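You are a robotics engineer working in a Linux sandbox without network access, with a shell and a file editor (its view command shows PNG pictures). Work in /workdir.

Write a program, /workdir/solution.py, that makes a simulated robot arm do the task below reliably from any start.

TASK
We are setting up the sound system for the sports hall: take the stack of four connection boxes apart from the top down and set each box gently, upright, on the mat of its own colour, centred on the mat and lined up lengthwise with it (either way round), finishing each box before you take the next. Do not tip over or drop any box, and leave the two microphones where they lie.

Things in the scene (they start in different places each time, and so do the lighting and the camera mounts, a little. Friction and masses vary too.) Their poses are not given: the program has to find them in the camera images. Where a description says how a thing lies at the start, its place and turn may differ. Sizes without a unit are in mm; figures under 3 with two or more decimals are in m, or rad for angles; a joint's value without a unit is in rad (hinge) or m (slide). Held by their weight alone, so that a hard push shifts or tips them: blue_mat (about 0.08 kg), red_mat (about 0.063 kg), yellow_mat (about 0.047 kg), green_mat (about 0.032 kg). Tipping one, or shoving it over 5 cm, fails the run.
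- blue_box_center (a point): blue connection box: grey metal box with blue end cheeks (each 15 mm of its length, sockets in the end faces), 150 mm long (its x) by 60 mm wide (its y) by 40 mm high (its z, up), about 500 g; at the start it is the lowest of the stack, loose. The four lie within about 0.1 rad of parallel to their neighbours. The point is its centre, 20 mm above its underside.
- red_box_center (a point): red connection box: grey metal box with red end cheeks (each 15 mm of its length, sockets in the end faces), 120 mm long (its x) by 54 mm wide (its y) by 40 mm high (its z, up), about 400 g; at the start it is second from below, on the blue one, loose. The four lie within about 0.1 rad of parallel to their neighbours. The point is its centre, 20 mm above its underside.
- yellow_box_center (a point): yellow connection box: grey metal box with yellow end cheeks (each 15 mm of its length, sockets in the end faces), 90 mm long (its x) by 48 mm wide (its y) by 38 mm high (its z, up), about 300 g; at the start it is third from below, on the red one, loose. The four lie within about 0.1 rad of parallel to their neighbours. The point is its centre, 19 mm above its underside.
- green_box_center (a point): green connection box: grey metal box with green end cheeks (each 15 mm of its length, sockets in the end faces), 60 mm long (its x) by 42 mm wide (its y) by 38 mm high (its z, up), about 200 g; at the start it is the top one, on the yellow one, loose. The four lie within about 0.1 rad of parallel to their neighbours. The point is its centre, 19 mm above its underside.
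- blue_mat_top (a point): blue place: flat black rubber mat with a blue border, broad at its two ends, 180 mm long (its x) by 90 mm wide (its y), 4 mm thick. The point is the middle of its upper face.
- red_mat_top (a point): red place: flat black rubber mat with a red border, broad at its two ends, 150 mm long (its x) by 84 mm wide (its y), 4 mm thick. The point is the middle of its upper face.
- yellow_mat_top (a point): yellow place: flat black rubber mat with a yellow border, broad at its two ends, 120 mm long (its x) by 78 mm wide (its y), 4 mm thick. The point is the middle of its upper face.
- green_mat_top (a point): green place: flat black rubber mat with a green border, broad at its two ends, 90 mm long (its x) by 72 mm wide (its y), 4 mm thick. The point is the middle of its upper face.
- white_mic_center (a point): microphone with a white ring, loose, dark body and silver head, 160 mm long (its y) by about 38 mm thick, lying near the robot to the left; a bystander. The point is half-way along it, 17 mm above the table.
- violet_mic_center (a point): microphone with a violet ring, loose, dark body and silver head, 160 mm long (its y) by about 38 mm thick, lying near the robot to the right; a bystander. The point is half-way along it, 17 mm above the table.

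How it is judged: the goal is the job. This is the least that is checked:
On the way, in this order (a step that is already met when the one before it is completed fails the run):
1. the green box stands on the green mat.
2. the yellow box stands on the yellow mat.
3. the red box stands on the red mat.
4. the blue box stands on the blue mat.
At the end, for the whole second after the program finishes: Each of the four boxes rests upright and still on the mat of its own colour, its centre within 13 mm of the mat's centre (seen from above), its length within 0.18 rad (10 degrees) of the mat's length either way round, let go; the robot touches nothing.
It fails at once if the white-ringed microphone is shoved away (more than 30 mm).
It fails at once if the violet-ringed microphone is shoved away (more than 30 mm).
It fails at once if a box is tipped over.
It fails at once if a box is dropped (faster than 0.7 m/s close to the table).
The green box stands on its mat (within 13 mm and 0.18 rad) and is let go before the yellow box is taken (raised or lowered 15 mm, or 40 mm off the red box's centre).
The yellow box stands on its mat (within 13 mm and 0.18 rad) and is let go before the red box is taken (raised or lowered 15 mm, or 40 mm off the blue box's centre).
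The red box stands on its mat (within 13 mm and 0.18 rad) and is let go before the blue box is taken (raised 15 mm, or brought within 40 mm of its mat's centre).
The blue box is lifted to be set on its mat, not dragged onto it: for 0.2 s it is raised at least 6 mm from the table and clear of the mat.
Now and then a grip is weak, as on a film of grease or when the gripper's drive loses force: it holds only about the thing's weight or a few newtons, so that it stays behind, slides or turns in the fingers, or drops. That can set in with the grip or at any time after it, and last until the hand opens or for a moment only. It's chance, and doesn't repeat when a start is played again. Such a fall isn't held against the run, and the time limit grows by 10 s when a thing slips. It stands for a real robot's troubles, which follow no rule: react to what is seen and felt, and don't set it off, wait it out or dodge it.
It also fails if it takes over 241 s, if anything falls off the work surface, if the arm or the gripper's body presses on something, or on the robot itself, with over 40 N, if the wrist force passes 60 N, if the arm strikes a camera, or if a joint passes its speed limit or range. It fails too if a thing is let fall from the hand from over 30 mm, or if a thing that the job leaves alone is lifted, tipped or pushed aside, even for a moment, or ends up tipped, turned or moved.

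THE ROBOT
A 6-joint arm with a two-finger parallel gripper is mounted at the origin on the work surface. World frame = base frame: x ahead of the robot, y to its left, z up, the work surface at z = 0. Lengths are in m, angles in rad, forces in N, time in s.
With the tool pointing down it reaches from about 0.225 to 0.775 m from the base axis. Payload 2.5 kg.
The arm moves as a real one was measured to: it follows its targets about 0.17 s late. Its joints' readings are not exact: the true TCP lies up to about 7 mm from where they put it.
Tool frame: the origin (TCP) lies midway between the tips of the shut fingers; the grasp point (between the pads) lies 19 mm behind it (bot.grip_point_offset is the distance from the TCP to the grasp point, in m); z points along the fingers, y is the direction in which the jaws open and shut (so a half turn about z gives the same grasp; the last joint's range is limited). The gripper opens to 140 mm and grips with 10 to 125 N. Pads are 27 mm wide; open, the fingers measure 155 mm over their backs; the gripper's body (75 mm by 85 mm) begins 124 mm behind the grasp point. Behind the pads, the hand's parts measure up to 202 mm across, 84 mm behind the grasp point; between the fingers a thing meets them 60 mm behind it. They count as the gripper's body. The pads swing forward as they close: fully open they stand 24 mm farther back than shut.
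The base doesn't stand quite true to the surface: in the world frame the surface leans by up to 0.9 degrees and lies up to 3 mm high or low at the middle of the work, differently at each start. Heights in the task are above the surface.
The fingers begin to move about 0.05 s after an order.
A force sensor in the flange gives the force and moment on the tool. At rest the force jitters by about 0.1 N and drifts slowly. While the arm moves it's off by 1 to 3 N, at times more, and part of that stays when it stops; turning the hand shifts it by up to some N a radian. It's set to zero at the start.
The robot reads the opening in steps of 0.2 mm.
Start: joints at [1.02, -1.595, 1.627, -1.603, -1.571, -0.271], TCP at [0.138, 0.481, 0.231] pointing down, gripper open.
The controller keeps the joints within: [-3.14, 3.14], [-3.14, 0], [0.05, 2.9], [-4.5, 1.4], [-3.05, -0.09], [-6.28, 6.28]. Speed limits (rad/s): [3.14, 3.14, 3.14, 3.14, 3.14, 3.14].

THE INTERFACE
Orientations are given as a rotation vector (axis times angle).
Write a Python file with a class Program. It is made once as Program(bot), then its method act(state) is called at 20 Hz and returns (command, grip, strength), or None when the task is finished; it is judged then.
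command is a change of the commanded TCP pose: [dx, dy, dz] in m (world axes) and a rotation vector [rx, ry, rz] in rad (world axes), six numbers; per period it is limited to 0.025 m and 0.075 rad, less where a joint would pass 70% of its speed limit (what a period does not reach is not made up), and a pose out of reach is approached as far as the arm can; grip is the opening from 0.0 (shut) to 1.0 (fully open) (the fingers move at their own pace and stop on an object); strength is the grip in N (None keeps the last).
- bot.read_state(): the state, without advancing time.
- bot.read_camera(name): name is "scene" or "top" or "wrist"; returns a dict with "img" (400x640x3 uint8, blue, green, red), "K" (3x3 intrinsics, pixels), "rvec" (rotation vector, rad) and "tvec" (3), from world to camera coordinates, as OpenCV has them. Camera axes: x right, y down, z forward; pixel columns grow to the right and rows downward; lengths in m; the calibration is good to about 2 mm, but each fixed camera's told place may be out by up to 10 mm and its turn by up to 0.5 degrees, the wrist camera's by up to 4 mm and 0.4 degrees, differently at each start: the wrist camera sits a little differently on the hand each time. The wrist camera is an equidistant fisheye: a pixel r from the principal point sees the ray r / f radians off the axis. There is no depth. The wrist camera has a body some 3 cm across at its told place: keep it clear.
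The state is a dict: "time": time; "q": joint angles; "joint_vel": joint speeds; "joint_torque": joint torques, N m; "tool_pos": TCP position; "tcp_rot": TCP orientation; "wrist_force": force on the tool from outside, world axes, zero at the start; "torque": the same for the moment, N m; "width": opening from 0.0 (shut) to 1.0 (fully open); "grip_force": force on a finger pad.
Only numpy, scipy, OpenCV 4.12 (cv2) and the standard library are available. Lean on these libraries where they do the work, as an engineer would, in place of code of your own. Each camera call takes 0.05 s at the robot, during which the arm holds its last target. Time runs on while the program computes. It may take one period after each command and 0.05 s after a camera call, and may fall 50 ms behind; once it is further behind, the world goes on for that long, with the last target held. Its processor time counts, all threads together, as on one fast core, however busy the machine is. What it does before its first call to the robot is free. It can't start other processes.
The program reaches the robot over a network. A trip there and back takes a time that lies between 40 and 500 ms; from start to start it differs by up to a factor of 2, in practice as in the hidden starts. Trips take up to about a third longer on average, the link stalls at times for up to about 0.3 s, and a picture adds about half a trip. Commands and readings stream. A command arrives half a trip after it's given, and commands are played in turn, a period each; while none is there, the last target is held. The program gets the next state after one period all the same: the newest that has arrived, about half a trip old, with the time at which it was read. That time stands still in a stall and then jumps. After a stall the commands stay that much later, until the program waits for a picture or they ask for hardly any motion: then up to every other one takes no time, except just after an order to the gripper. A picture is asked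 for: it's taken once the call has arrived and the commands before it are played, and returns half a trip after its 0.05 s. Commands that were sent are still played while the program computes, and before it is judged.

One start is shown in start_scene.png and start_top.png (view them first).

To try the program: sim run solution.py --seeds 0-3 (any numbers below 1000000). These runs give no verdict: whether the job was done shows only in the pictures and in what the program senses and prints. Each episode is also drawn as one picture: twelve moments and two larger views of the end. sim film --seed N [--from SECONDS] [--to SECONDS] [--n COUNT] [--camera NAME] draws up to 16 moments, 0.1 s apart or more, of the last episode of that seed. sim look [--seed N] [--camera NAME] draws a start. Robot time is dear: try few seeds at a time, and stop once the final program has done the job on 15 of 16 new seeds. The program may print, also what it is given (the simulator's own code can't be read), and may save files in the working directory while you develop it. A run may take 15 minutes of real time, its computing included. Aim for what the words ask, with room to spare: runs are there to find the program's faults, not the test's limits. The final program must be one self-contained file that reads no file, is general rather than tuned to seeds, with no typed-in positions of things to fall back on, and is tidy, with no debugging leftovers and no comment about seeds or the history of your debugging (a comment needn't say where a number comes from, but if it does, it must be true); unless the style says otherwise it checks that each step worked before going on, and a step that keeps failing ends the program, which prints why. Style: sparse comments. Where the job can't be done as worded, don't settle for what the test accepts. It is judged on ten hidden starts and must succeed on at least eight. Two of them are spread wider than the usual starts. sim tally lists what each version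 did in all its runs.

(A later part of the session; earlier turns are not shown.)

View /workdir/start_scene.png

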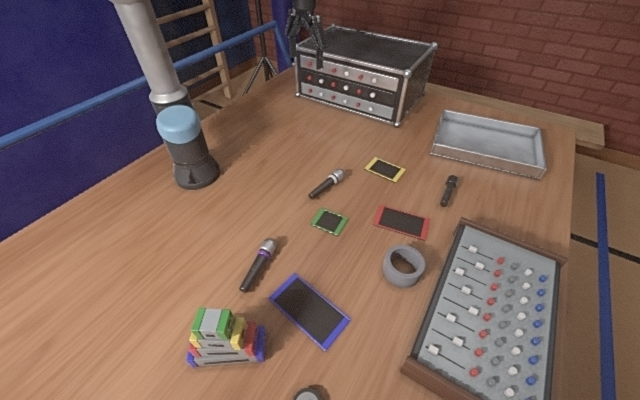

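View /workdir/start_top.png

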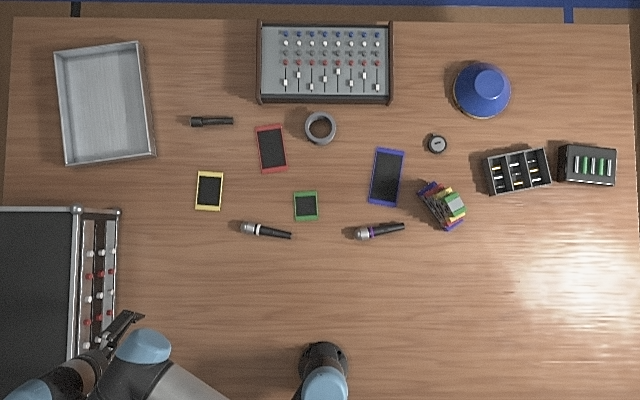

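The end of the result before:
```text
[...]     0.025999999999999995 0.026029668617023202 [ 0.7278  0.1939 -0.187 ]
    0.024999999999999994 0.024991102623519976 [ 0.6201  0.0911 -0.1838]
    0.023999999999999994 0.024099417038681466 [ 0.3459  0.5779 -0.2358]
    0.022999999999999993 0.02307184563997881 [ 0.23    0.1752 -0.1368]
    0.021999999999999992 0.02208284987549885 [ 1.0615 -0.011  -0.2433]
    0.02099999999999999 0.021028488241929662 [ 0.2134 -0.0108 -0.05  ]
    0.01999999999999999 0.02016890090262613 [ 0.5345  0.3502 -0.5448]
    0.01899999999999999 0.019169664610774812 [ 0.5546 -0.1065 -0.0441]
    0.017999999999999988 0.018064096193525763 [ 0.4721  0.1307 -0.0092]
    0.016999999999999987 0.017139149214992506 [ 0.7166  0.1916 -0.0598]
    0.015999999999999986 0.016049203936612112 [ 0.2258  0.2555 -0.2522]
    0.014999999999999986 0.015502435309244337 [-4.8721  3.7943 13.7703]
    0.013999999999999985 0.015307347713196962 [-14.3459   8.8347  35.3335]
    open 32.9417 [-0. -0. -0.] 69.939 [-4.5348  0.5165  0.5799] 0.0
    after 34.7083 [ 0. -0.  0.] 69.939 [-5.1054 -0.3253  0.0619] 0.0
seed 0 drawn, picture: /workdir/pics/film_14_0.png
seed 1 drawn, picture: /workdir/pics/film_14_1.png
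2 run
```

```bash
cd /workdir; cat > t2.py <<'E'
import pickle,glob,cv2,numpy as np
ims=[];z=[]
for f in sorted(glob.glob('data/p1_*')):
    sh,log,info=pickle.load(open(f,'rb'))
    ims+=[c['img'] for t,c,s in sh]
    z+=[cv2.resize(sh[i][1]['img'][100:340,200:440],None,fx=2.7,fy=2.7,interpolation=cv2.INTER_CUBIC) for i in (1,4,7)]
cv2.imwrite('m.png',np.vstack([np.hstack(ims[i:i+3]) for i in (0,3,6)]))
cv2.imwrite('m2.png',np.vstack([np.hstack(z[i:i+3]) for i in (0,3)]))
E
python3 t2.py
```

View /workdir/m.png

View /workdir/m2.png

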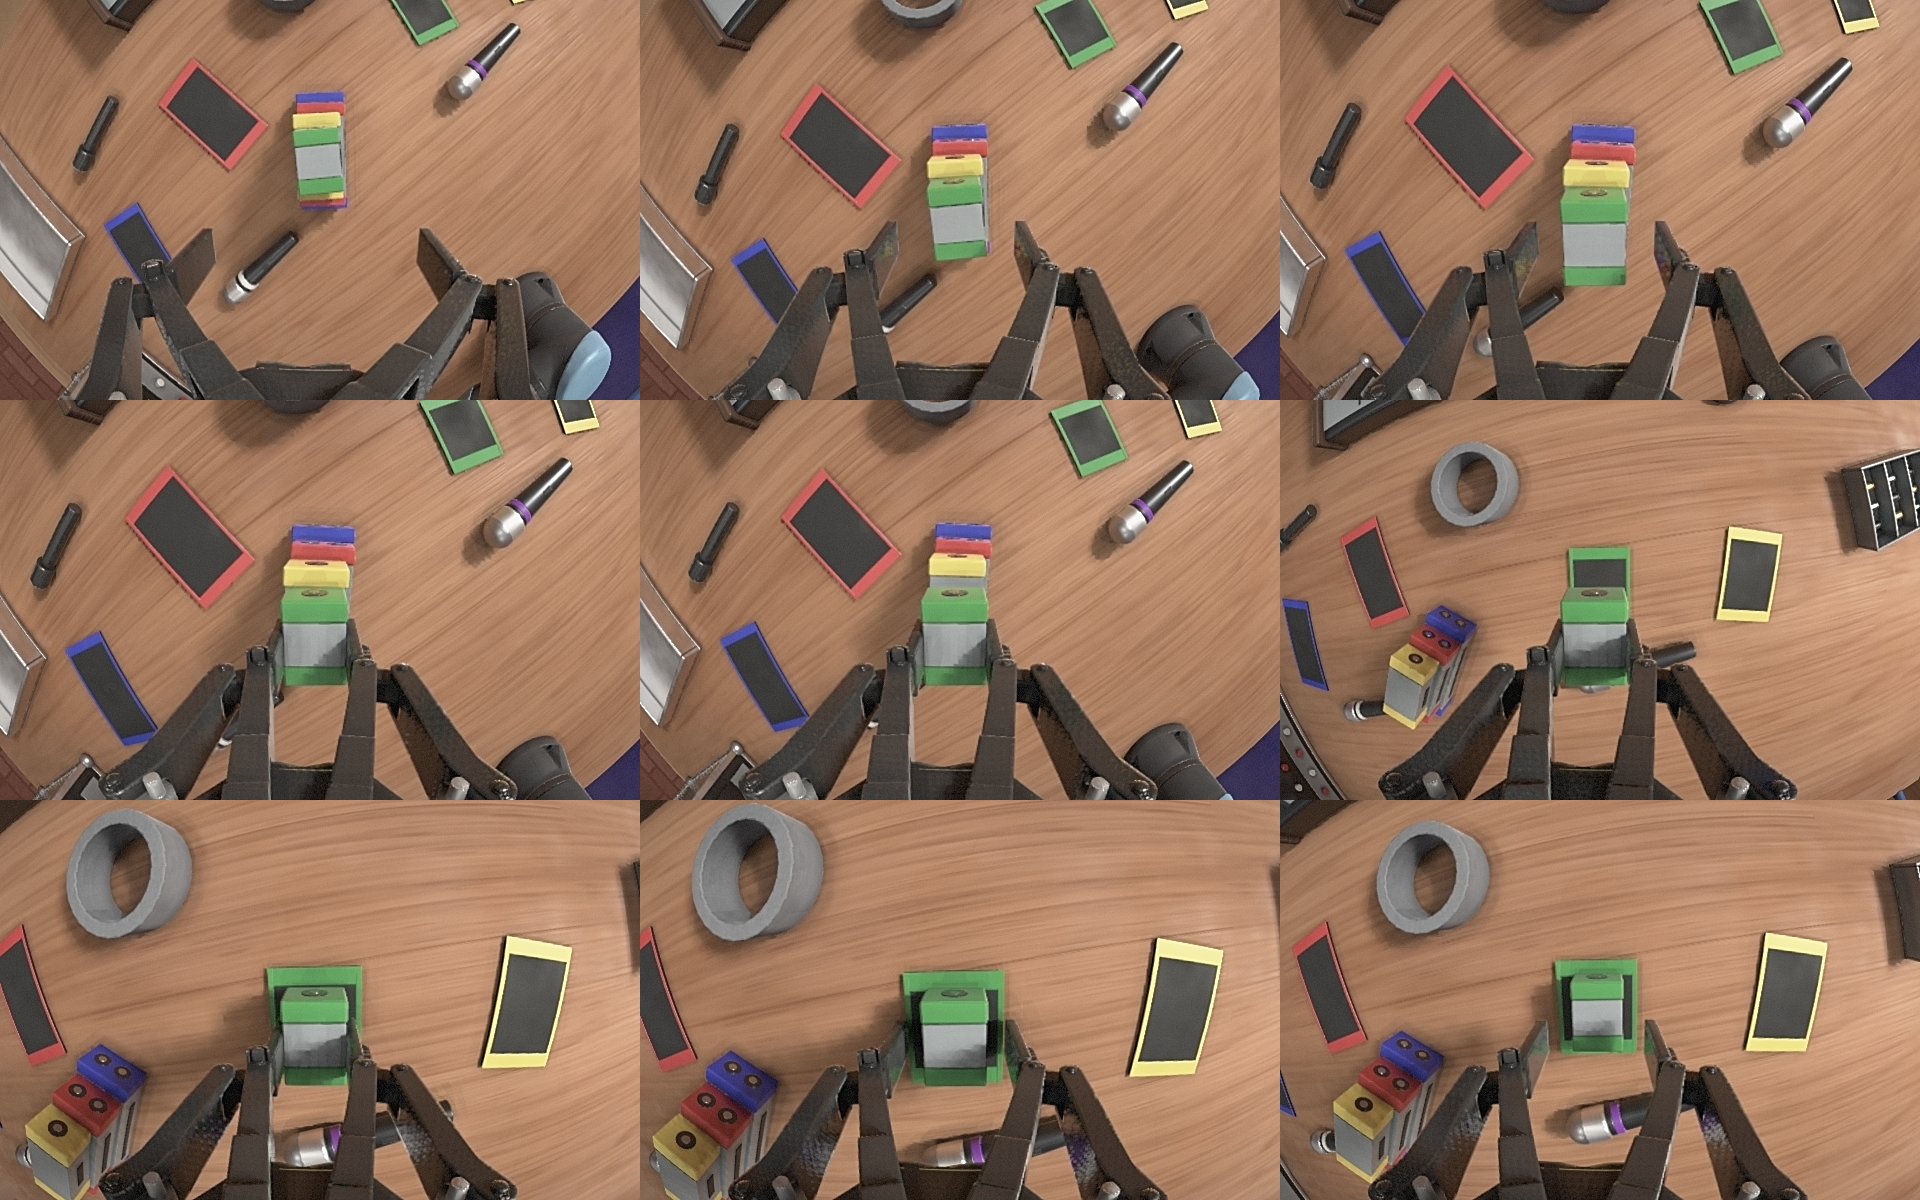

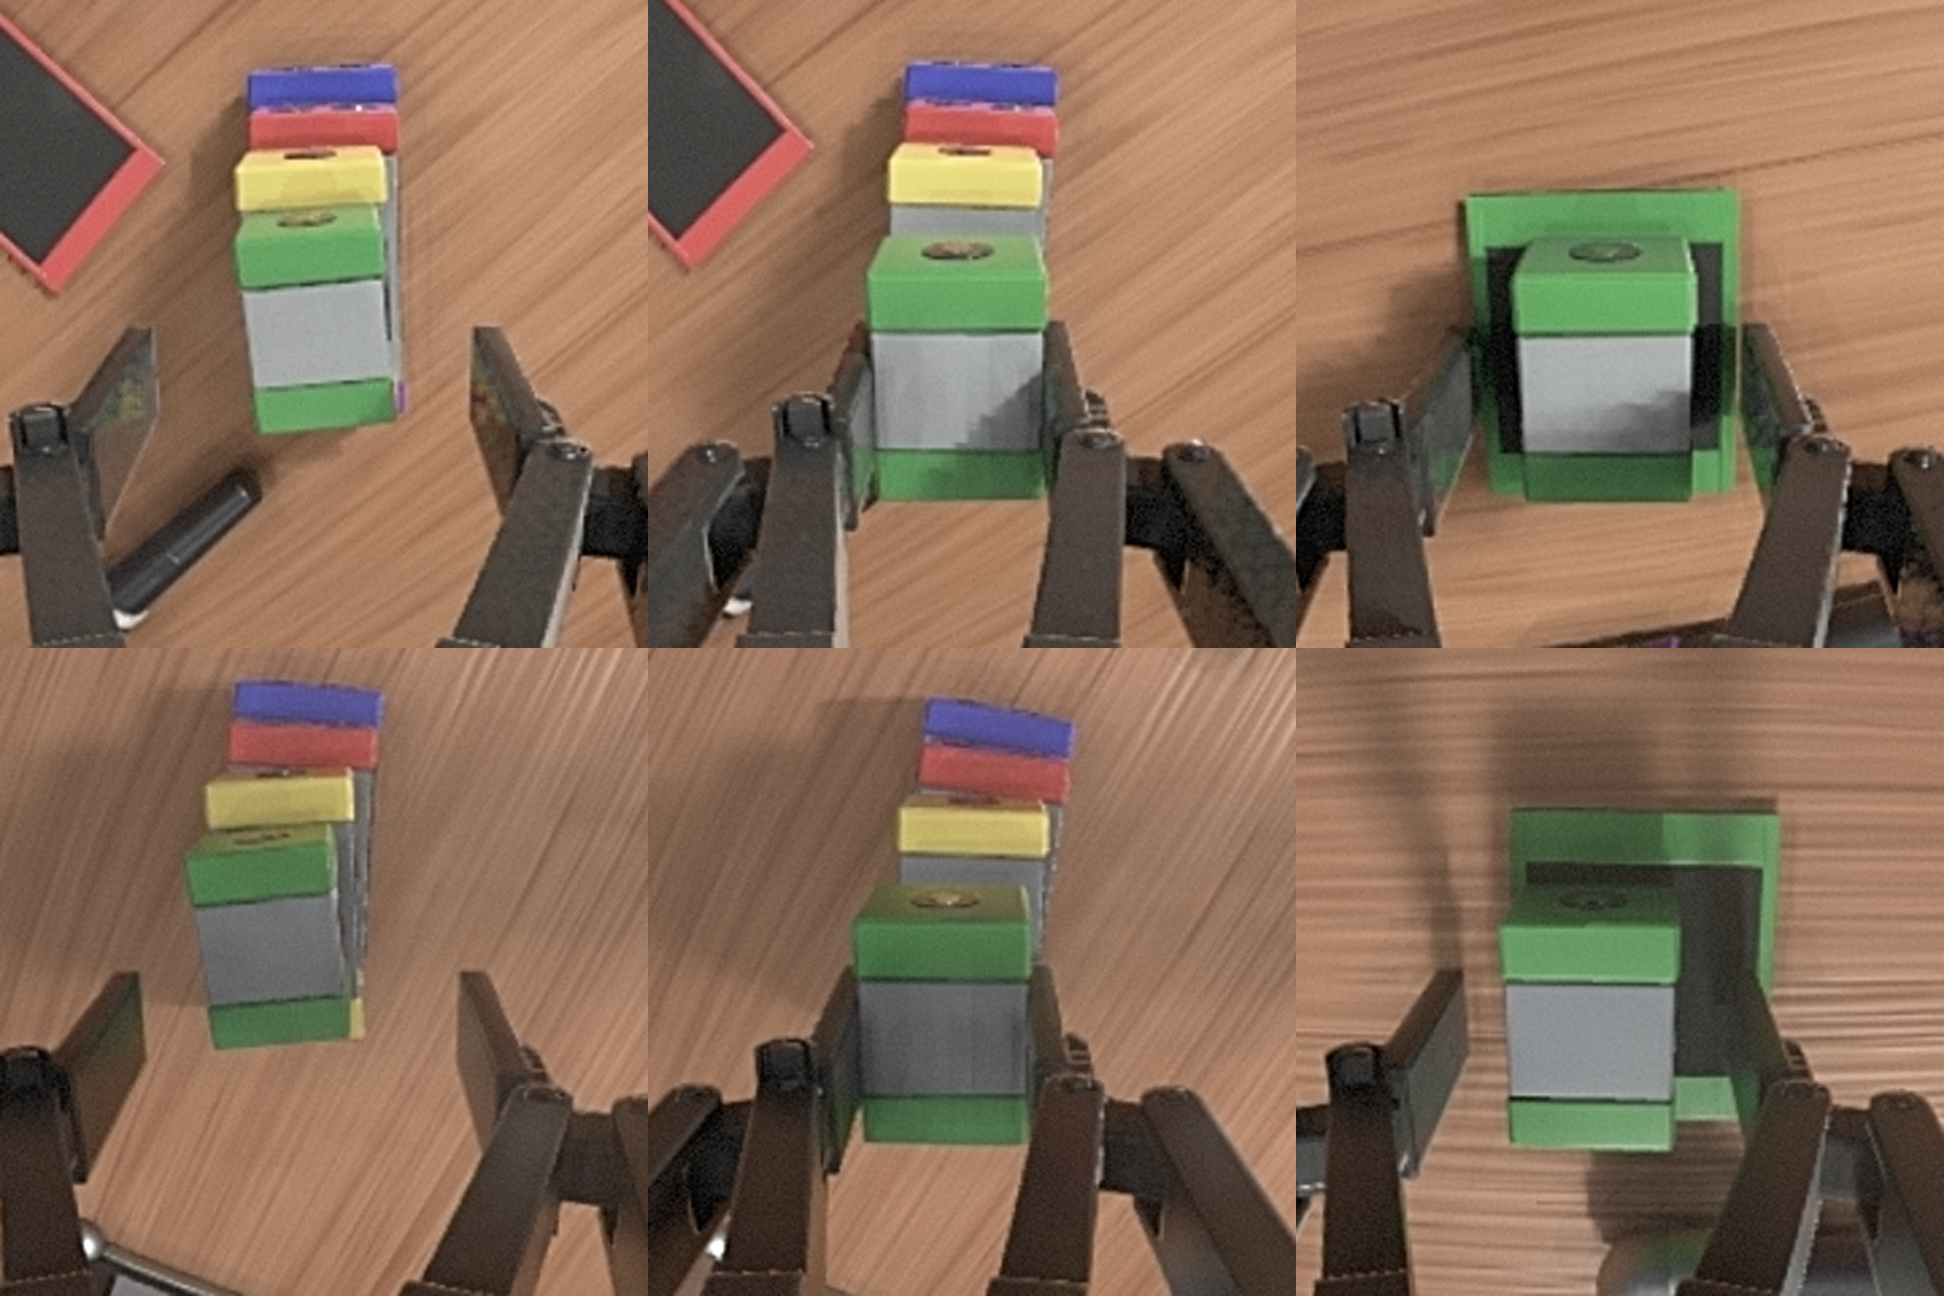

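```bash
cd /workdir; cat > solution.py <<'E'
"""Take the stack of connection boxes apart and set each box on the mat of its colour.

A fixed camera finds things roughly, the wrist camera measures them (also in the hand),
and the force sensor tells when a box touches down. Poses are 4x4 matrices.
"""
from itertools import product

import cv2
import numpy as np
from scipy.ndimage import distance_transform_edt, map_coordinates
from scipy.optimize import least_squares
from scipy.spatial.transform import Rotation

ORDER = ("green", "yellow", "red", "blue")
BOX = {"green": (0.060, 0.042, 0.038), "yellow": (0.090, 0.048, 0.038),
       "red": (0.120, 0.054, 0.040), "blue": (0.150, 0.060, 0.040)}
MAT = {"green": (0.090, 0.072), "yellow": (0.120, 0.078),
       "red": (0.150, 0.084), "blue": (0.180, 0.090)}
STACK_TOP = {c: sum(BOX[k][2] for k in ORDER[i:]) for i, c in enumerate(ORDER)}
HUE = {"green": (115, 50), "yellow": (52, 20), "red": (355, 18), "blue": (235, 35),
       "wood": (22, 22)}  # middle and half span, degrees
CHEEK = 0.015
MAT_END, MAT_SIDE, MAT_THICK = 0.015, 0.005, 0.004
WORK_CENTRE, WORK_REACH = (0.50, 0.0), (0.38, 0.66)

PERIOD = 0.05
JAW_SPAN = 0.140
GRIP_FORCE = 50.0
TIP_HEIGHT = 0.010  # of the TCP above the underside of a gripped box
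TRAVEL_HEIGHT = 0.20  # of the empty hand
CARRY_HEIGHT = 0.075  # of a carried box's underside
CREEP_SPEED = 0.0013
PLACE_TOLERANCE, TURN_TOLERANCE = 0.007, 0.09
ATTEMPTS = 5
DOWN = np.diag([1.0, -1.0, -1.0, 1.0])


class Failure(Exception):
    """The job cannot go on."""


class Retry(Exception):
    """This attempt at a box went wrong."""


class Lost(Retry):
    """The box has left the hand."""


def pose(position, rotvec=(0, 0, 0)):
    T = np.eye(4)
    T[:3, :3] = Rotation.from_rotvec(rotvec).as_matrix()
    T[:3, 3] = position
    return T


def level(position, yaw):
    return pose(position, (0, 0, yaw))


def raised(T, dz):
    return pose((0, 0, dz)) @ T


def at_height(T, z):
    return raised(T, z - T[2, 3])


def apply(T, points):
    return points @ T[:3, :3].T + T[:3, 3]


def yaw_of(T):
    return np.arctan2(T[1, 0], T[0, 0])


def tilt_of(T):
    return np.arccos(min(abs(T[2, 2]), 1.0))


def half_turn(angle):
    return (angle + np.pi / 2) % np.pi - np.pi / 2


def difference(A, B):
    """Shift and rotation vector, in world axes, that lead from B to A."""
    return np.r_[A[:3, 3] - B[:3, 3], Rotation.from_matrix(A[:3, :3] @ B[:3, :3].T).as_rotvec()]


def ramp(x, zero, one):
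    return np.clip((x - zero) / (one - zero), 0, 1)


class View:
    """A calibrated picture with a soft map for each colour."""

    def __init__(self, shot, fisheye):
        self.K = np.array(shot["K"], float)
        self.R = Rotation.from_rotvec(np.ravel(shot["rvec"])).as_matrix().T
        self.position = -self.R @ np.ravel(shot["tvec"])
        self.fisheye = fisheye
        self.img = cv2.GaussianBlur(shot["img"].astype(np.float32) / 255, (0, 0), 0.7)
        hue, sat, val = cv2.split(cv2.cvtColor(self.img, cv2.COLOR_BGR2HSV))
        vivid = ramp(sat, 0.12, 0.30) * ramp(val, 0.08, 0.18)
        self.maps = {name: vivid * ramp(np.abs((hue - middle + 180) % 360 - 180), span, 0.6 * span)
                     for name, (middle, span) in HUE.items()}
        self.maps["grey"] = ramp(sat, 0.35, 0.15) * ramp(val, 0.15, 0.35)
        self.maps["black"] = ramp(sat * val, 0.16, 0.08) * ramp(val, 0.75, 0.35)

    def project(self, points):
        c = (points - self.position) @ self.R
        if self.fisheye:
            r = np.hypot(c[..., 0], c[..., 1]) + 1e-12
            scale = np.arctan2(r, c[..., 2]) / r
        else:
            scale = 1 / np.maximum(c[..., 2], 1e-3)
        return c[..., :2] * scale[..., None] * np.diag(self.K)[:2] + self.K[:2, 2]

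    def plan(self, name, xs, ys, z):
        """A colour map laid on the level plane at height z; rows are y, columns x."""
        grid = np.stack(np.broadcast_arrays(xs[None], ys[:, None], z), -1)
        return sample(self.maps[name], self.project(grid))


def sample(img, pixels):
    return cv2.remap(img, pixels.astype(np.float32), None, cv2.INTER_LINEAR)


def grid_axes(centre, reach, step):
    return [c + np.arange(-r, r, step) for c, r in zip(centre, reach)]


def box_pattern(colour, top):
    length, width, _ = BOX[colour]
    cheeks = [(colour, top, s * (length - CHEEK) / 2, CHEEK, width) for s in (-1, 1)]
    return cheeks + [("grey", top, 0, length - 2 * CHEEK, width)]


def mat_pattern(colour):
    length, width = MAT[colour]
    ends = [(colour, MAT_THICK, s * (length - MAT_END) / 2, MAT_END, width) for s in (-1, 1)]
    return ends + [("black", MAT_THICK, 0, length - 2 * MAT_END, width - 2 * MAT_SIDE)]


def stack_pattern():
    lower = [patch for c in ORDER[1:] for patch in box_pattern(c, STACK_TOP[c])[:2]]
    return box_pattern(ORDER[0], STACK_TOP[ORDER[0]]) + lower


def search(view, pattern, centre, reach, step):
    """Score and pose of the best match of level patches (map, height, offset, length, width)."""
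    xs, ys = grid_axes(centre, reach, step)
    plans = [view.plan(name, xs, ys, z) for name, z, *_ in pattern]
    matches = []
    for yaw in np.radians(np.arange(-90, 90, 5)):
        total = 0
        for plan, (_, _, offset, length, width) in zip(plans, pattern):
            n = int(np.hypot(abs(offset) + length / 2, width / 2) / step) + 1
            dy, dx = np.mgrid[-n:n + 1, -n:n + 1] * step
            along = np.abs(dx * np.cos(yaw) + dy * np.sin(yaw) - offset) - length / 2
            across = np.abs(dy * np.cos(yaw) - dx * np.sin(yaw)) - width / 2
            kernel = ramp(np.maximum(along, across), step / 2, -step / 2)
            cover = cv2.filter2D(plan, -1, kernel / kernel.sum(), borderType=cv2.BORDER_CONSTANT)
            total = total + np.log(cover + 0.02)
        j, i = np.unravel_index(np.argmax(total), total.shape)
        matches.append((np.exp(total[j, i] / len(pattern)), level((xs[i], ys[j], pattern[0][1]), yaw)))
    return best(matches)


def best(scored):
    return max(scored, key=lambda item: item[0])


def box_edges(colour, eye):
    """Outline of the cheeks as seen from eye: (start, end, a point on the coloured side)."""
    length, width, height = BOX[colour]
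    half = np.diag([CHEEK, width, height]) / 2
    edges = []
    for end in (-1, 1):
        centre = np.array([end * (length - CHEEK) / 2, 0, 0])
        faces = {(axis, s): centre + s * half[axis] for axis in range(3) for s in (-1, 1)}
        seen = [f for f, middle in faces.items() if f != (0, -end) and f[1] * (eye - middle)[f[0]] > 0]
        for face, (axis, s) in product(seen, faces):
            if axis != face[0] and (axis, s) not in seen:
                middle, along = faces[face] + s * half[axis], half[3 - axis - face[0]]
                edges.append((middle - along, middle + along, faces[face]))
    return edges


def mat_edges(colour, _eye):
    outer = np.r_[MAT[colour], 0] / 2
    inner = outer - (MAT_END, MAT_SIDE, 0)
    border = np.diag(outer + inner) / 2
    return [(s * half[axis] - half[1 - axis], s * half[axis] + half[1 - axis], s * border[axis])
            for half in (np.diag(outer), np.diag(inner)) for axis in (0, 1) for s in (-1, 1)]


def match_edges(view, colour, edges, T, reach):
    """Points on the model's edges, their normals in the picture, the edge pixels and their weights."""
    points, normals = [], []
    for start, end, inside in edges:
        a, b, middle, c = view.project(apply(T, np.array([start, end, (start + end) / 2, inside])))
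        size = np.linalg.norm(b - a)
        if size > 8:
            normal = np.array([a[1] - b[1], b[0] - a[0]]) / size
            shares = np.linspace(3 / size, 1 - 3 / size, int(size / 4))
            points.extend(start + shares[:, None] * (end - start))
            normals.extend([normal * np.sign(normal @ (middle - c))] * len(shares))
    points, normals = np.array(points), np.array(normals)
    offsets = np.arange(-reach - 3, reach + 3.1, 0.25)
    rays = view.project(apply(T, points))[:, None] + offsets[:, None] * normals[:, None]
    member = sample(view.maps[colour], rays)
    leaving = np.clip(member[:, :-24] - member[:, 24:], 0, 1)
    slope = np.linalg.norm(np.gradient(sample(view.img, rays), axis=1), axis=2)
    slope = cv2.GaussianBlur(slope, (13, 1), 2)[:, 12:-12]
    rows, peak = np.arange(len(points)), np.argmax(leaving * slope, axis=1)
    return points, normals, rays[rows, peak + 12], ramp(leaving[rows, peak], 0.15, 0.5)


def refine(view, colour, model, T, stiffness=300.0):
    """Fit a model's edges to the picture; returns the share that fits and the pose.

    stiffness holds the tilt at that of the first guess.
    """
    first_up = T[:3, 2]
    for reach in (8, 5, 3, 2):
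        edges = model(colour, apply(np.linalg.inv(T), view.position))
        points, normals, pixels, weights = match_edges(view, colour, edges, T, reach)

        def misses(P):
            return np.sum((view.project(apply(P, points)) - pixels) * normals, axis=1)

        def residuals(x):
            P = T @ pose(x[:3], x[3:])
            return np.r_[weights * misses(P), stiffness * (P[:3, 2] - first_up), 20 * x[:3], x[3:]]

        x = least_squares(residuals, np.zeros(6), loss="soft_l1", f_scale=0.5, max_nfev=15,
                          x_scale=[0.001] * 3 + [0.02] * 3).x
        T = T @ pose(np.clip(x[:3], -0.02, 0.02), x[3:])
    return float(np.mean((weights > 0.3) & (np.abs(misses(T)) < 1.0))), T


def find_box(view, colour, centre, reach):
    height = BOX[colour][2]
    pattern = box_pattern(colour, centre[2] + height / 2)
    _, top = search(view, pattern, centre[:2], (reach + BOX[colour][0] / 2,) * 2, 0.002)
    return refine(view, colour, box_edges, raised(top, -height / 2))


def find_mat(view, colour, centre):
    _, top = search(view, mat_pattern(colour), centre[:2], (0.14, 0.14), 0.002)
    return refine(view, colour, mat_edges, top)
E
cat > t3.py <<'E'
from solution import *
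import pickle,glob,time
np.set_printoptions(precision=1,suppress=True)
for f in sorted(glob.glob('data/p1_*')):
    sh,log,(xy,yaw,mxy,myaw)=pickle.load(open(f,'rb'))
    for tag,c,st in sh:
        v=View(c,True);H=pose(st['tool_pos'],st['tcp_rot']);t=time.process_time()
        cen=np.r_[xy,.137] if tag[:5] in('stack','aroun') else np.r_[mxy,.023] if tag=='after' else st['tool_pos']+[0,0,.007]
        q,T=find_box(v,'green',cen,.04); t=time.process_time()-t
        q2,T2=refine(v,'green',box_edges,T,3)
        print(tag,'%.2f'%q,T[:3,3]*1e3,'%.3f'%yaw_of(T),(np.linalg.inv(H)@T)[:3,3]*1e3,'| %.2f'%q2,difference(T2,T)*1e3,'%.2fs'%t)
    for col in ORDER:
      for tag,c,st in sh[:3]+sh[5:7]:
        v=View(c,True); s,T=search(v,mat_pattern(col),WORK_CENTRE,WORK_REACH,.004)
        if s>.7:
            q,T=find_mat(v,col,T[:3,3]);print('   ',col,tag,'%.2f'%q,T[:3,3]*1e3,'%.3f'%yaw_of(T),v.project(T[:3,3]))
E
python3 t3.py
```

```text
stack high 0.82 [474.8 107.2 135.1] -0.605 [39.6  1.4 94.9] | 0.83 [ -0.3  -1.3   2.  -48.3  19.8  -3.8] 0.15s
stack low 0.85 [474.  106.7 140.1] -0.608 [-0.7  2.3 34.9] | 0.88 [  0.7   0.2   0.6  26.3 -43.  -12.6] 0.14s
around 0.81 [473.9 106.2 141.5] -0.603 [  0.9   1.6 -11.5] | 0.87 [  0.4   0.3   0.1  21.4 -27.5 -11.6] 0.15s
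shut 0.77 [473.8 105.6 141.8] -0.602 [  1.1   2.2 -11.6] | 0.85 [  0.5   0.3   0.3  19.2 -25.2 -10.7] 0.15s
lifted 0.80 [473.1 106.  180.4] -0.599 [  0.5   2.1 -10.6] | 0.81 [ 0.1  0.4 -0.2 25.4 -7.3 -8.1] 0.15s
over mat 0.71 [ 536.7 -138.4  182.4] -0.166 [  1.2   2.3 -12.6] | 0.79 [  0.2  -0.2   0.2 -19.   -5.3   2. ] 0.16s
low 0.75 [ 536.4 -138.2   41.7] -0.162 [  0.9   2.1 -11.9] | 0.76 [  0.8  -0.    1.    4.2 -20.9  -4.5] 0.14s
open 0.74 [ 536.3 -137.9   25.3] -0.165 [  0.6   1.8 -12.3] | 0.72 [  1.4   0.1   1.9  13.2 -36.8  -8. ] 0.15s
after 0.69 [ 536.5 -137.7   24.5] -0.169 [ 0.8  1.6 45.4] | 0.69 [  1.4  -0.6   2.5 -15.5 -34.6   7.2] 0.17s
    green stack low 0.77 [ 537.4 -132.7   11.2] -0.168 [436.9  24.5]
    green over mat 0.42 [ 537.  -135.2   30. ] -0.185 [318.1 186.2]
    green low 0.21 [ 511.4 -131.4  -14. ] -0.311 [315.9 238.7]
    yellow over mat 1.00 [ 512.9 -328.6   10.4] -0.244 [470.3 176.1]
    yellow low 0.99 [ 512.7 -328.5   10.5] -0.245 [530.2 206.9]
    red stack high 0.89 [614.1 195.   15.6] 0.127 [209.5 113.1]
    red stack low 0.95 [613.4 194.3  15.6] 0.127 [196.4 145.4]
    red around 0.99 [612.9 193.4  16.9] 0.128 [183.7 136.4]
    red over mat 0.94 [611.2 192.5  11.8] 0.126 [ 91.5 174.4]
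    red low 0.81 [611.  189.9  13.8] 0.135 [ 22.2 199.6]
    blue over mat 0.43 [524.3 438.   16.3] -0.222 [ 24.1 245.5]
stack high 0.79 [446.8 396.4 140.3] -1.038 [ 49.5 -11.9  89.7] | 0.93 [  1.2   0.6  -2.6  -1.9 -78.2  -4.6] 0.13s
stack low 0.72 [445.  402.2 127. ] -1.027 [  3.5 -12.7  48. ] | 0.86 [-0.4  0.7 -0.2 34.3 56.6 13.2] 0.15s
around 0.78 [445.2 398.5 136.3] -1.034 [-1.8 -0.1 -6.3] | 0.64 [ -3.1   7.1 -11.1 153.1  48.6  -8.2] 0.15s
shut 0.63 [445.  405.7 125.3] -1.068 [-8.  -3.3  5. ] | 0.82 [-2.8  2.5 -5.  64.7 48.1  2.2] 0.16s
lifted 0.71 [445.4 406.8 163.4] -1.066 [-8.8 -4.5  6.3] | 0.65 [-2.   1.7 -2.8 55.2 55.8  9.5] 0.16s
over mat 0.39 [ 480.1 -121.9  177.8] 0.017 [ 0.2 -2.  -8. ] | 0.52 [  2.1   0.2   3.1  27.4 -46.3 -10.6] 0.14s
low 0.69 [ 480.1 -122.3   39.1] -0.000 [ 0.3 -1.6 -9.3] | 0.81 [  0.3  -0.2   0.9 -14.6  16.8   7.2] 0.14s
open 0.88 [ 480.7 -121.9   25.4] -0.018 [  0.7  -2.1 -11.4] | 0.90 [-0.   0.5  0.1 30.4 11.1 -6.6] 0.15s
after 0.81 [ 480.3 -122.    23.8] -0.018 [ 0.2 -2.  46.2] | 0.78 [-0.2  1.3 -0.5 74.2 -3.3 -8.8] 0.15s
    green stack high 0.18 [451.4 419.6 -21.6] -0.985 [303.3 150. ]
    green stack low 0.21 [440.7 440.2  15.4] -1.030 [299.4 209.2]
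    green around 0.21 [427.  443.5  31.1] -1.036 [311.9 240.9]
    green over mat 0.68 [ 485.9 -134.7    6.8] -0.024 [328.2 178. ]
    yellow over mat 1.00 [576.5  91.7   6.4] 0.024 [154.9 111.9]
    yellow low 0.99 [576.4  90.9   7.7] 0.022 [ 85.  116.2]
    red stack low 0.66 [557.1 234.5   9.2] -0.042 [283.2  18.8]
    red over mat 0.90 [551.  229.5   5.2] -0.040 [ 82.8 138.4]
    red low 0.65 [551.1 230.1   5.9] -0.043 [ 11.5 152.5]
    blue over mat 0.81 [ 617.6 -355.2   12.3] 0.228 [500.7  80.2]
```

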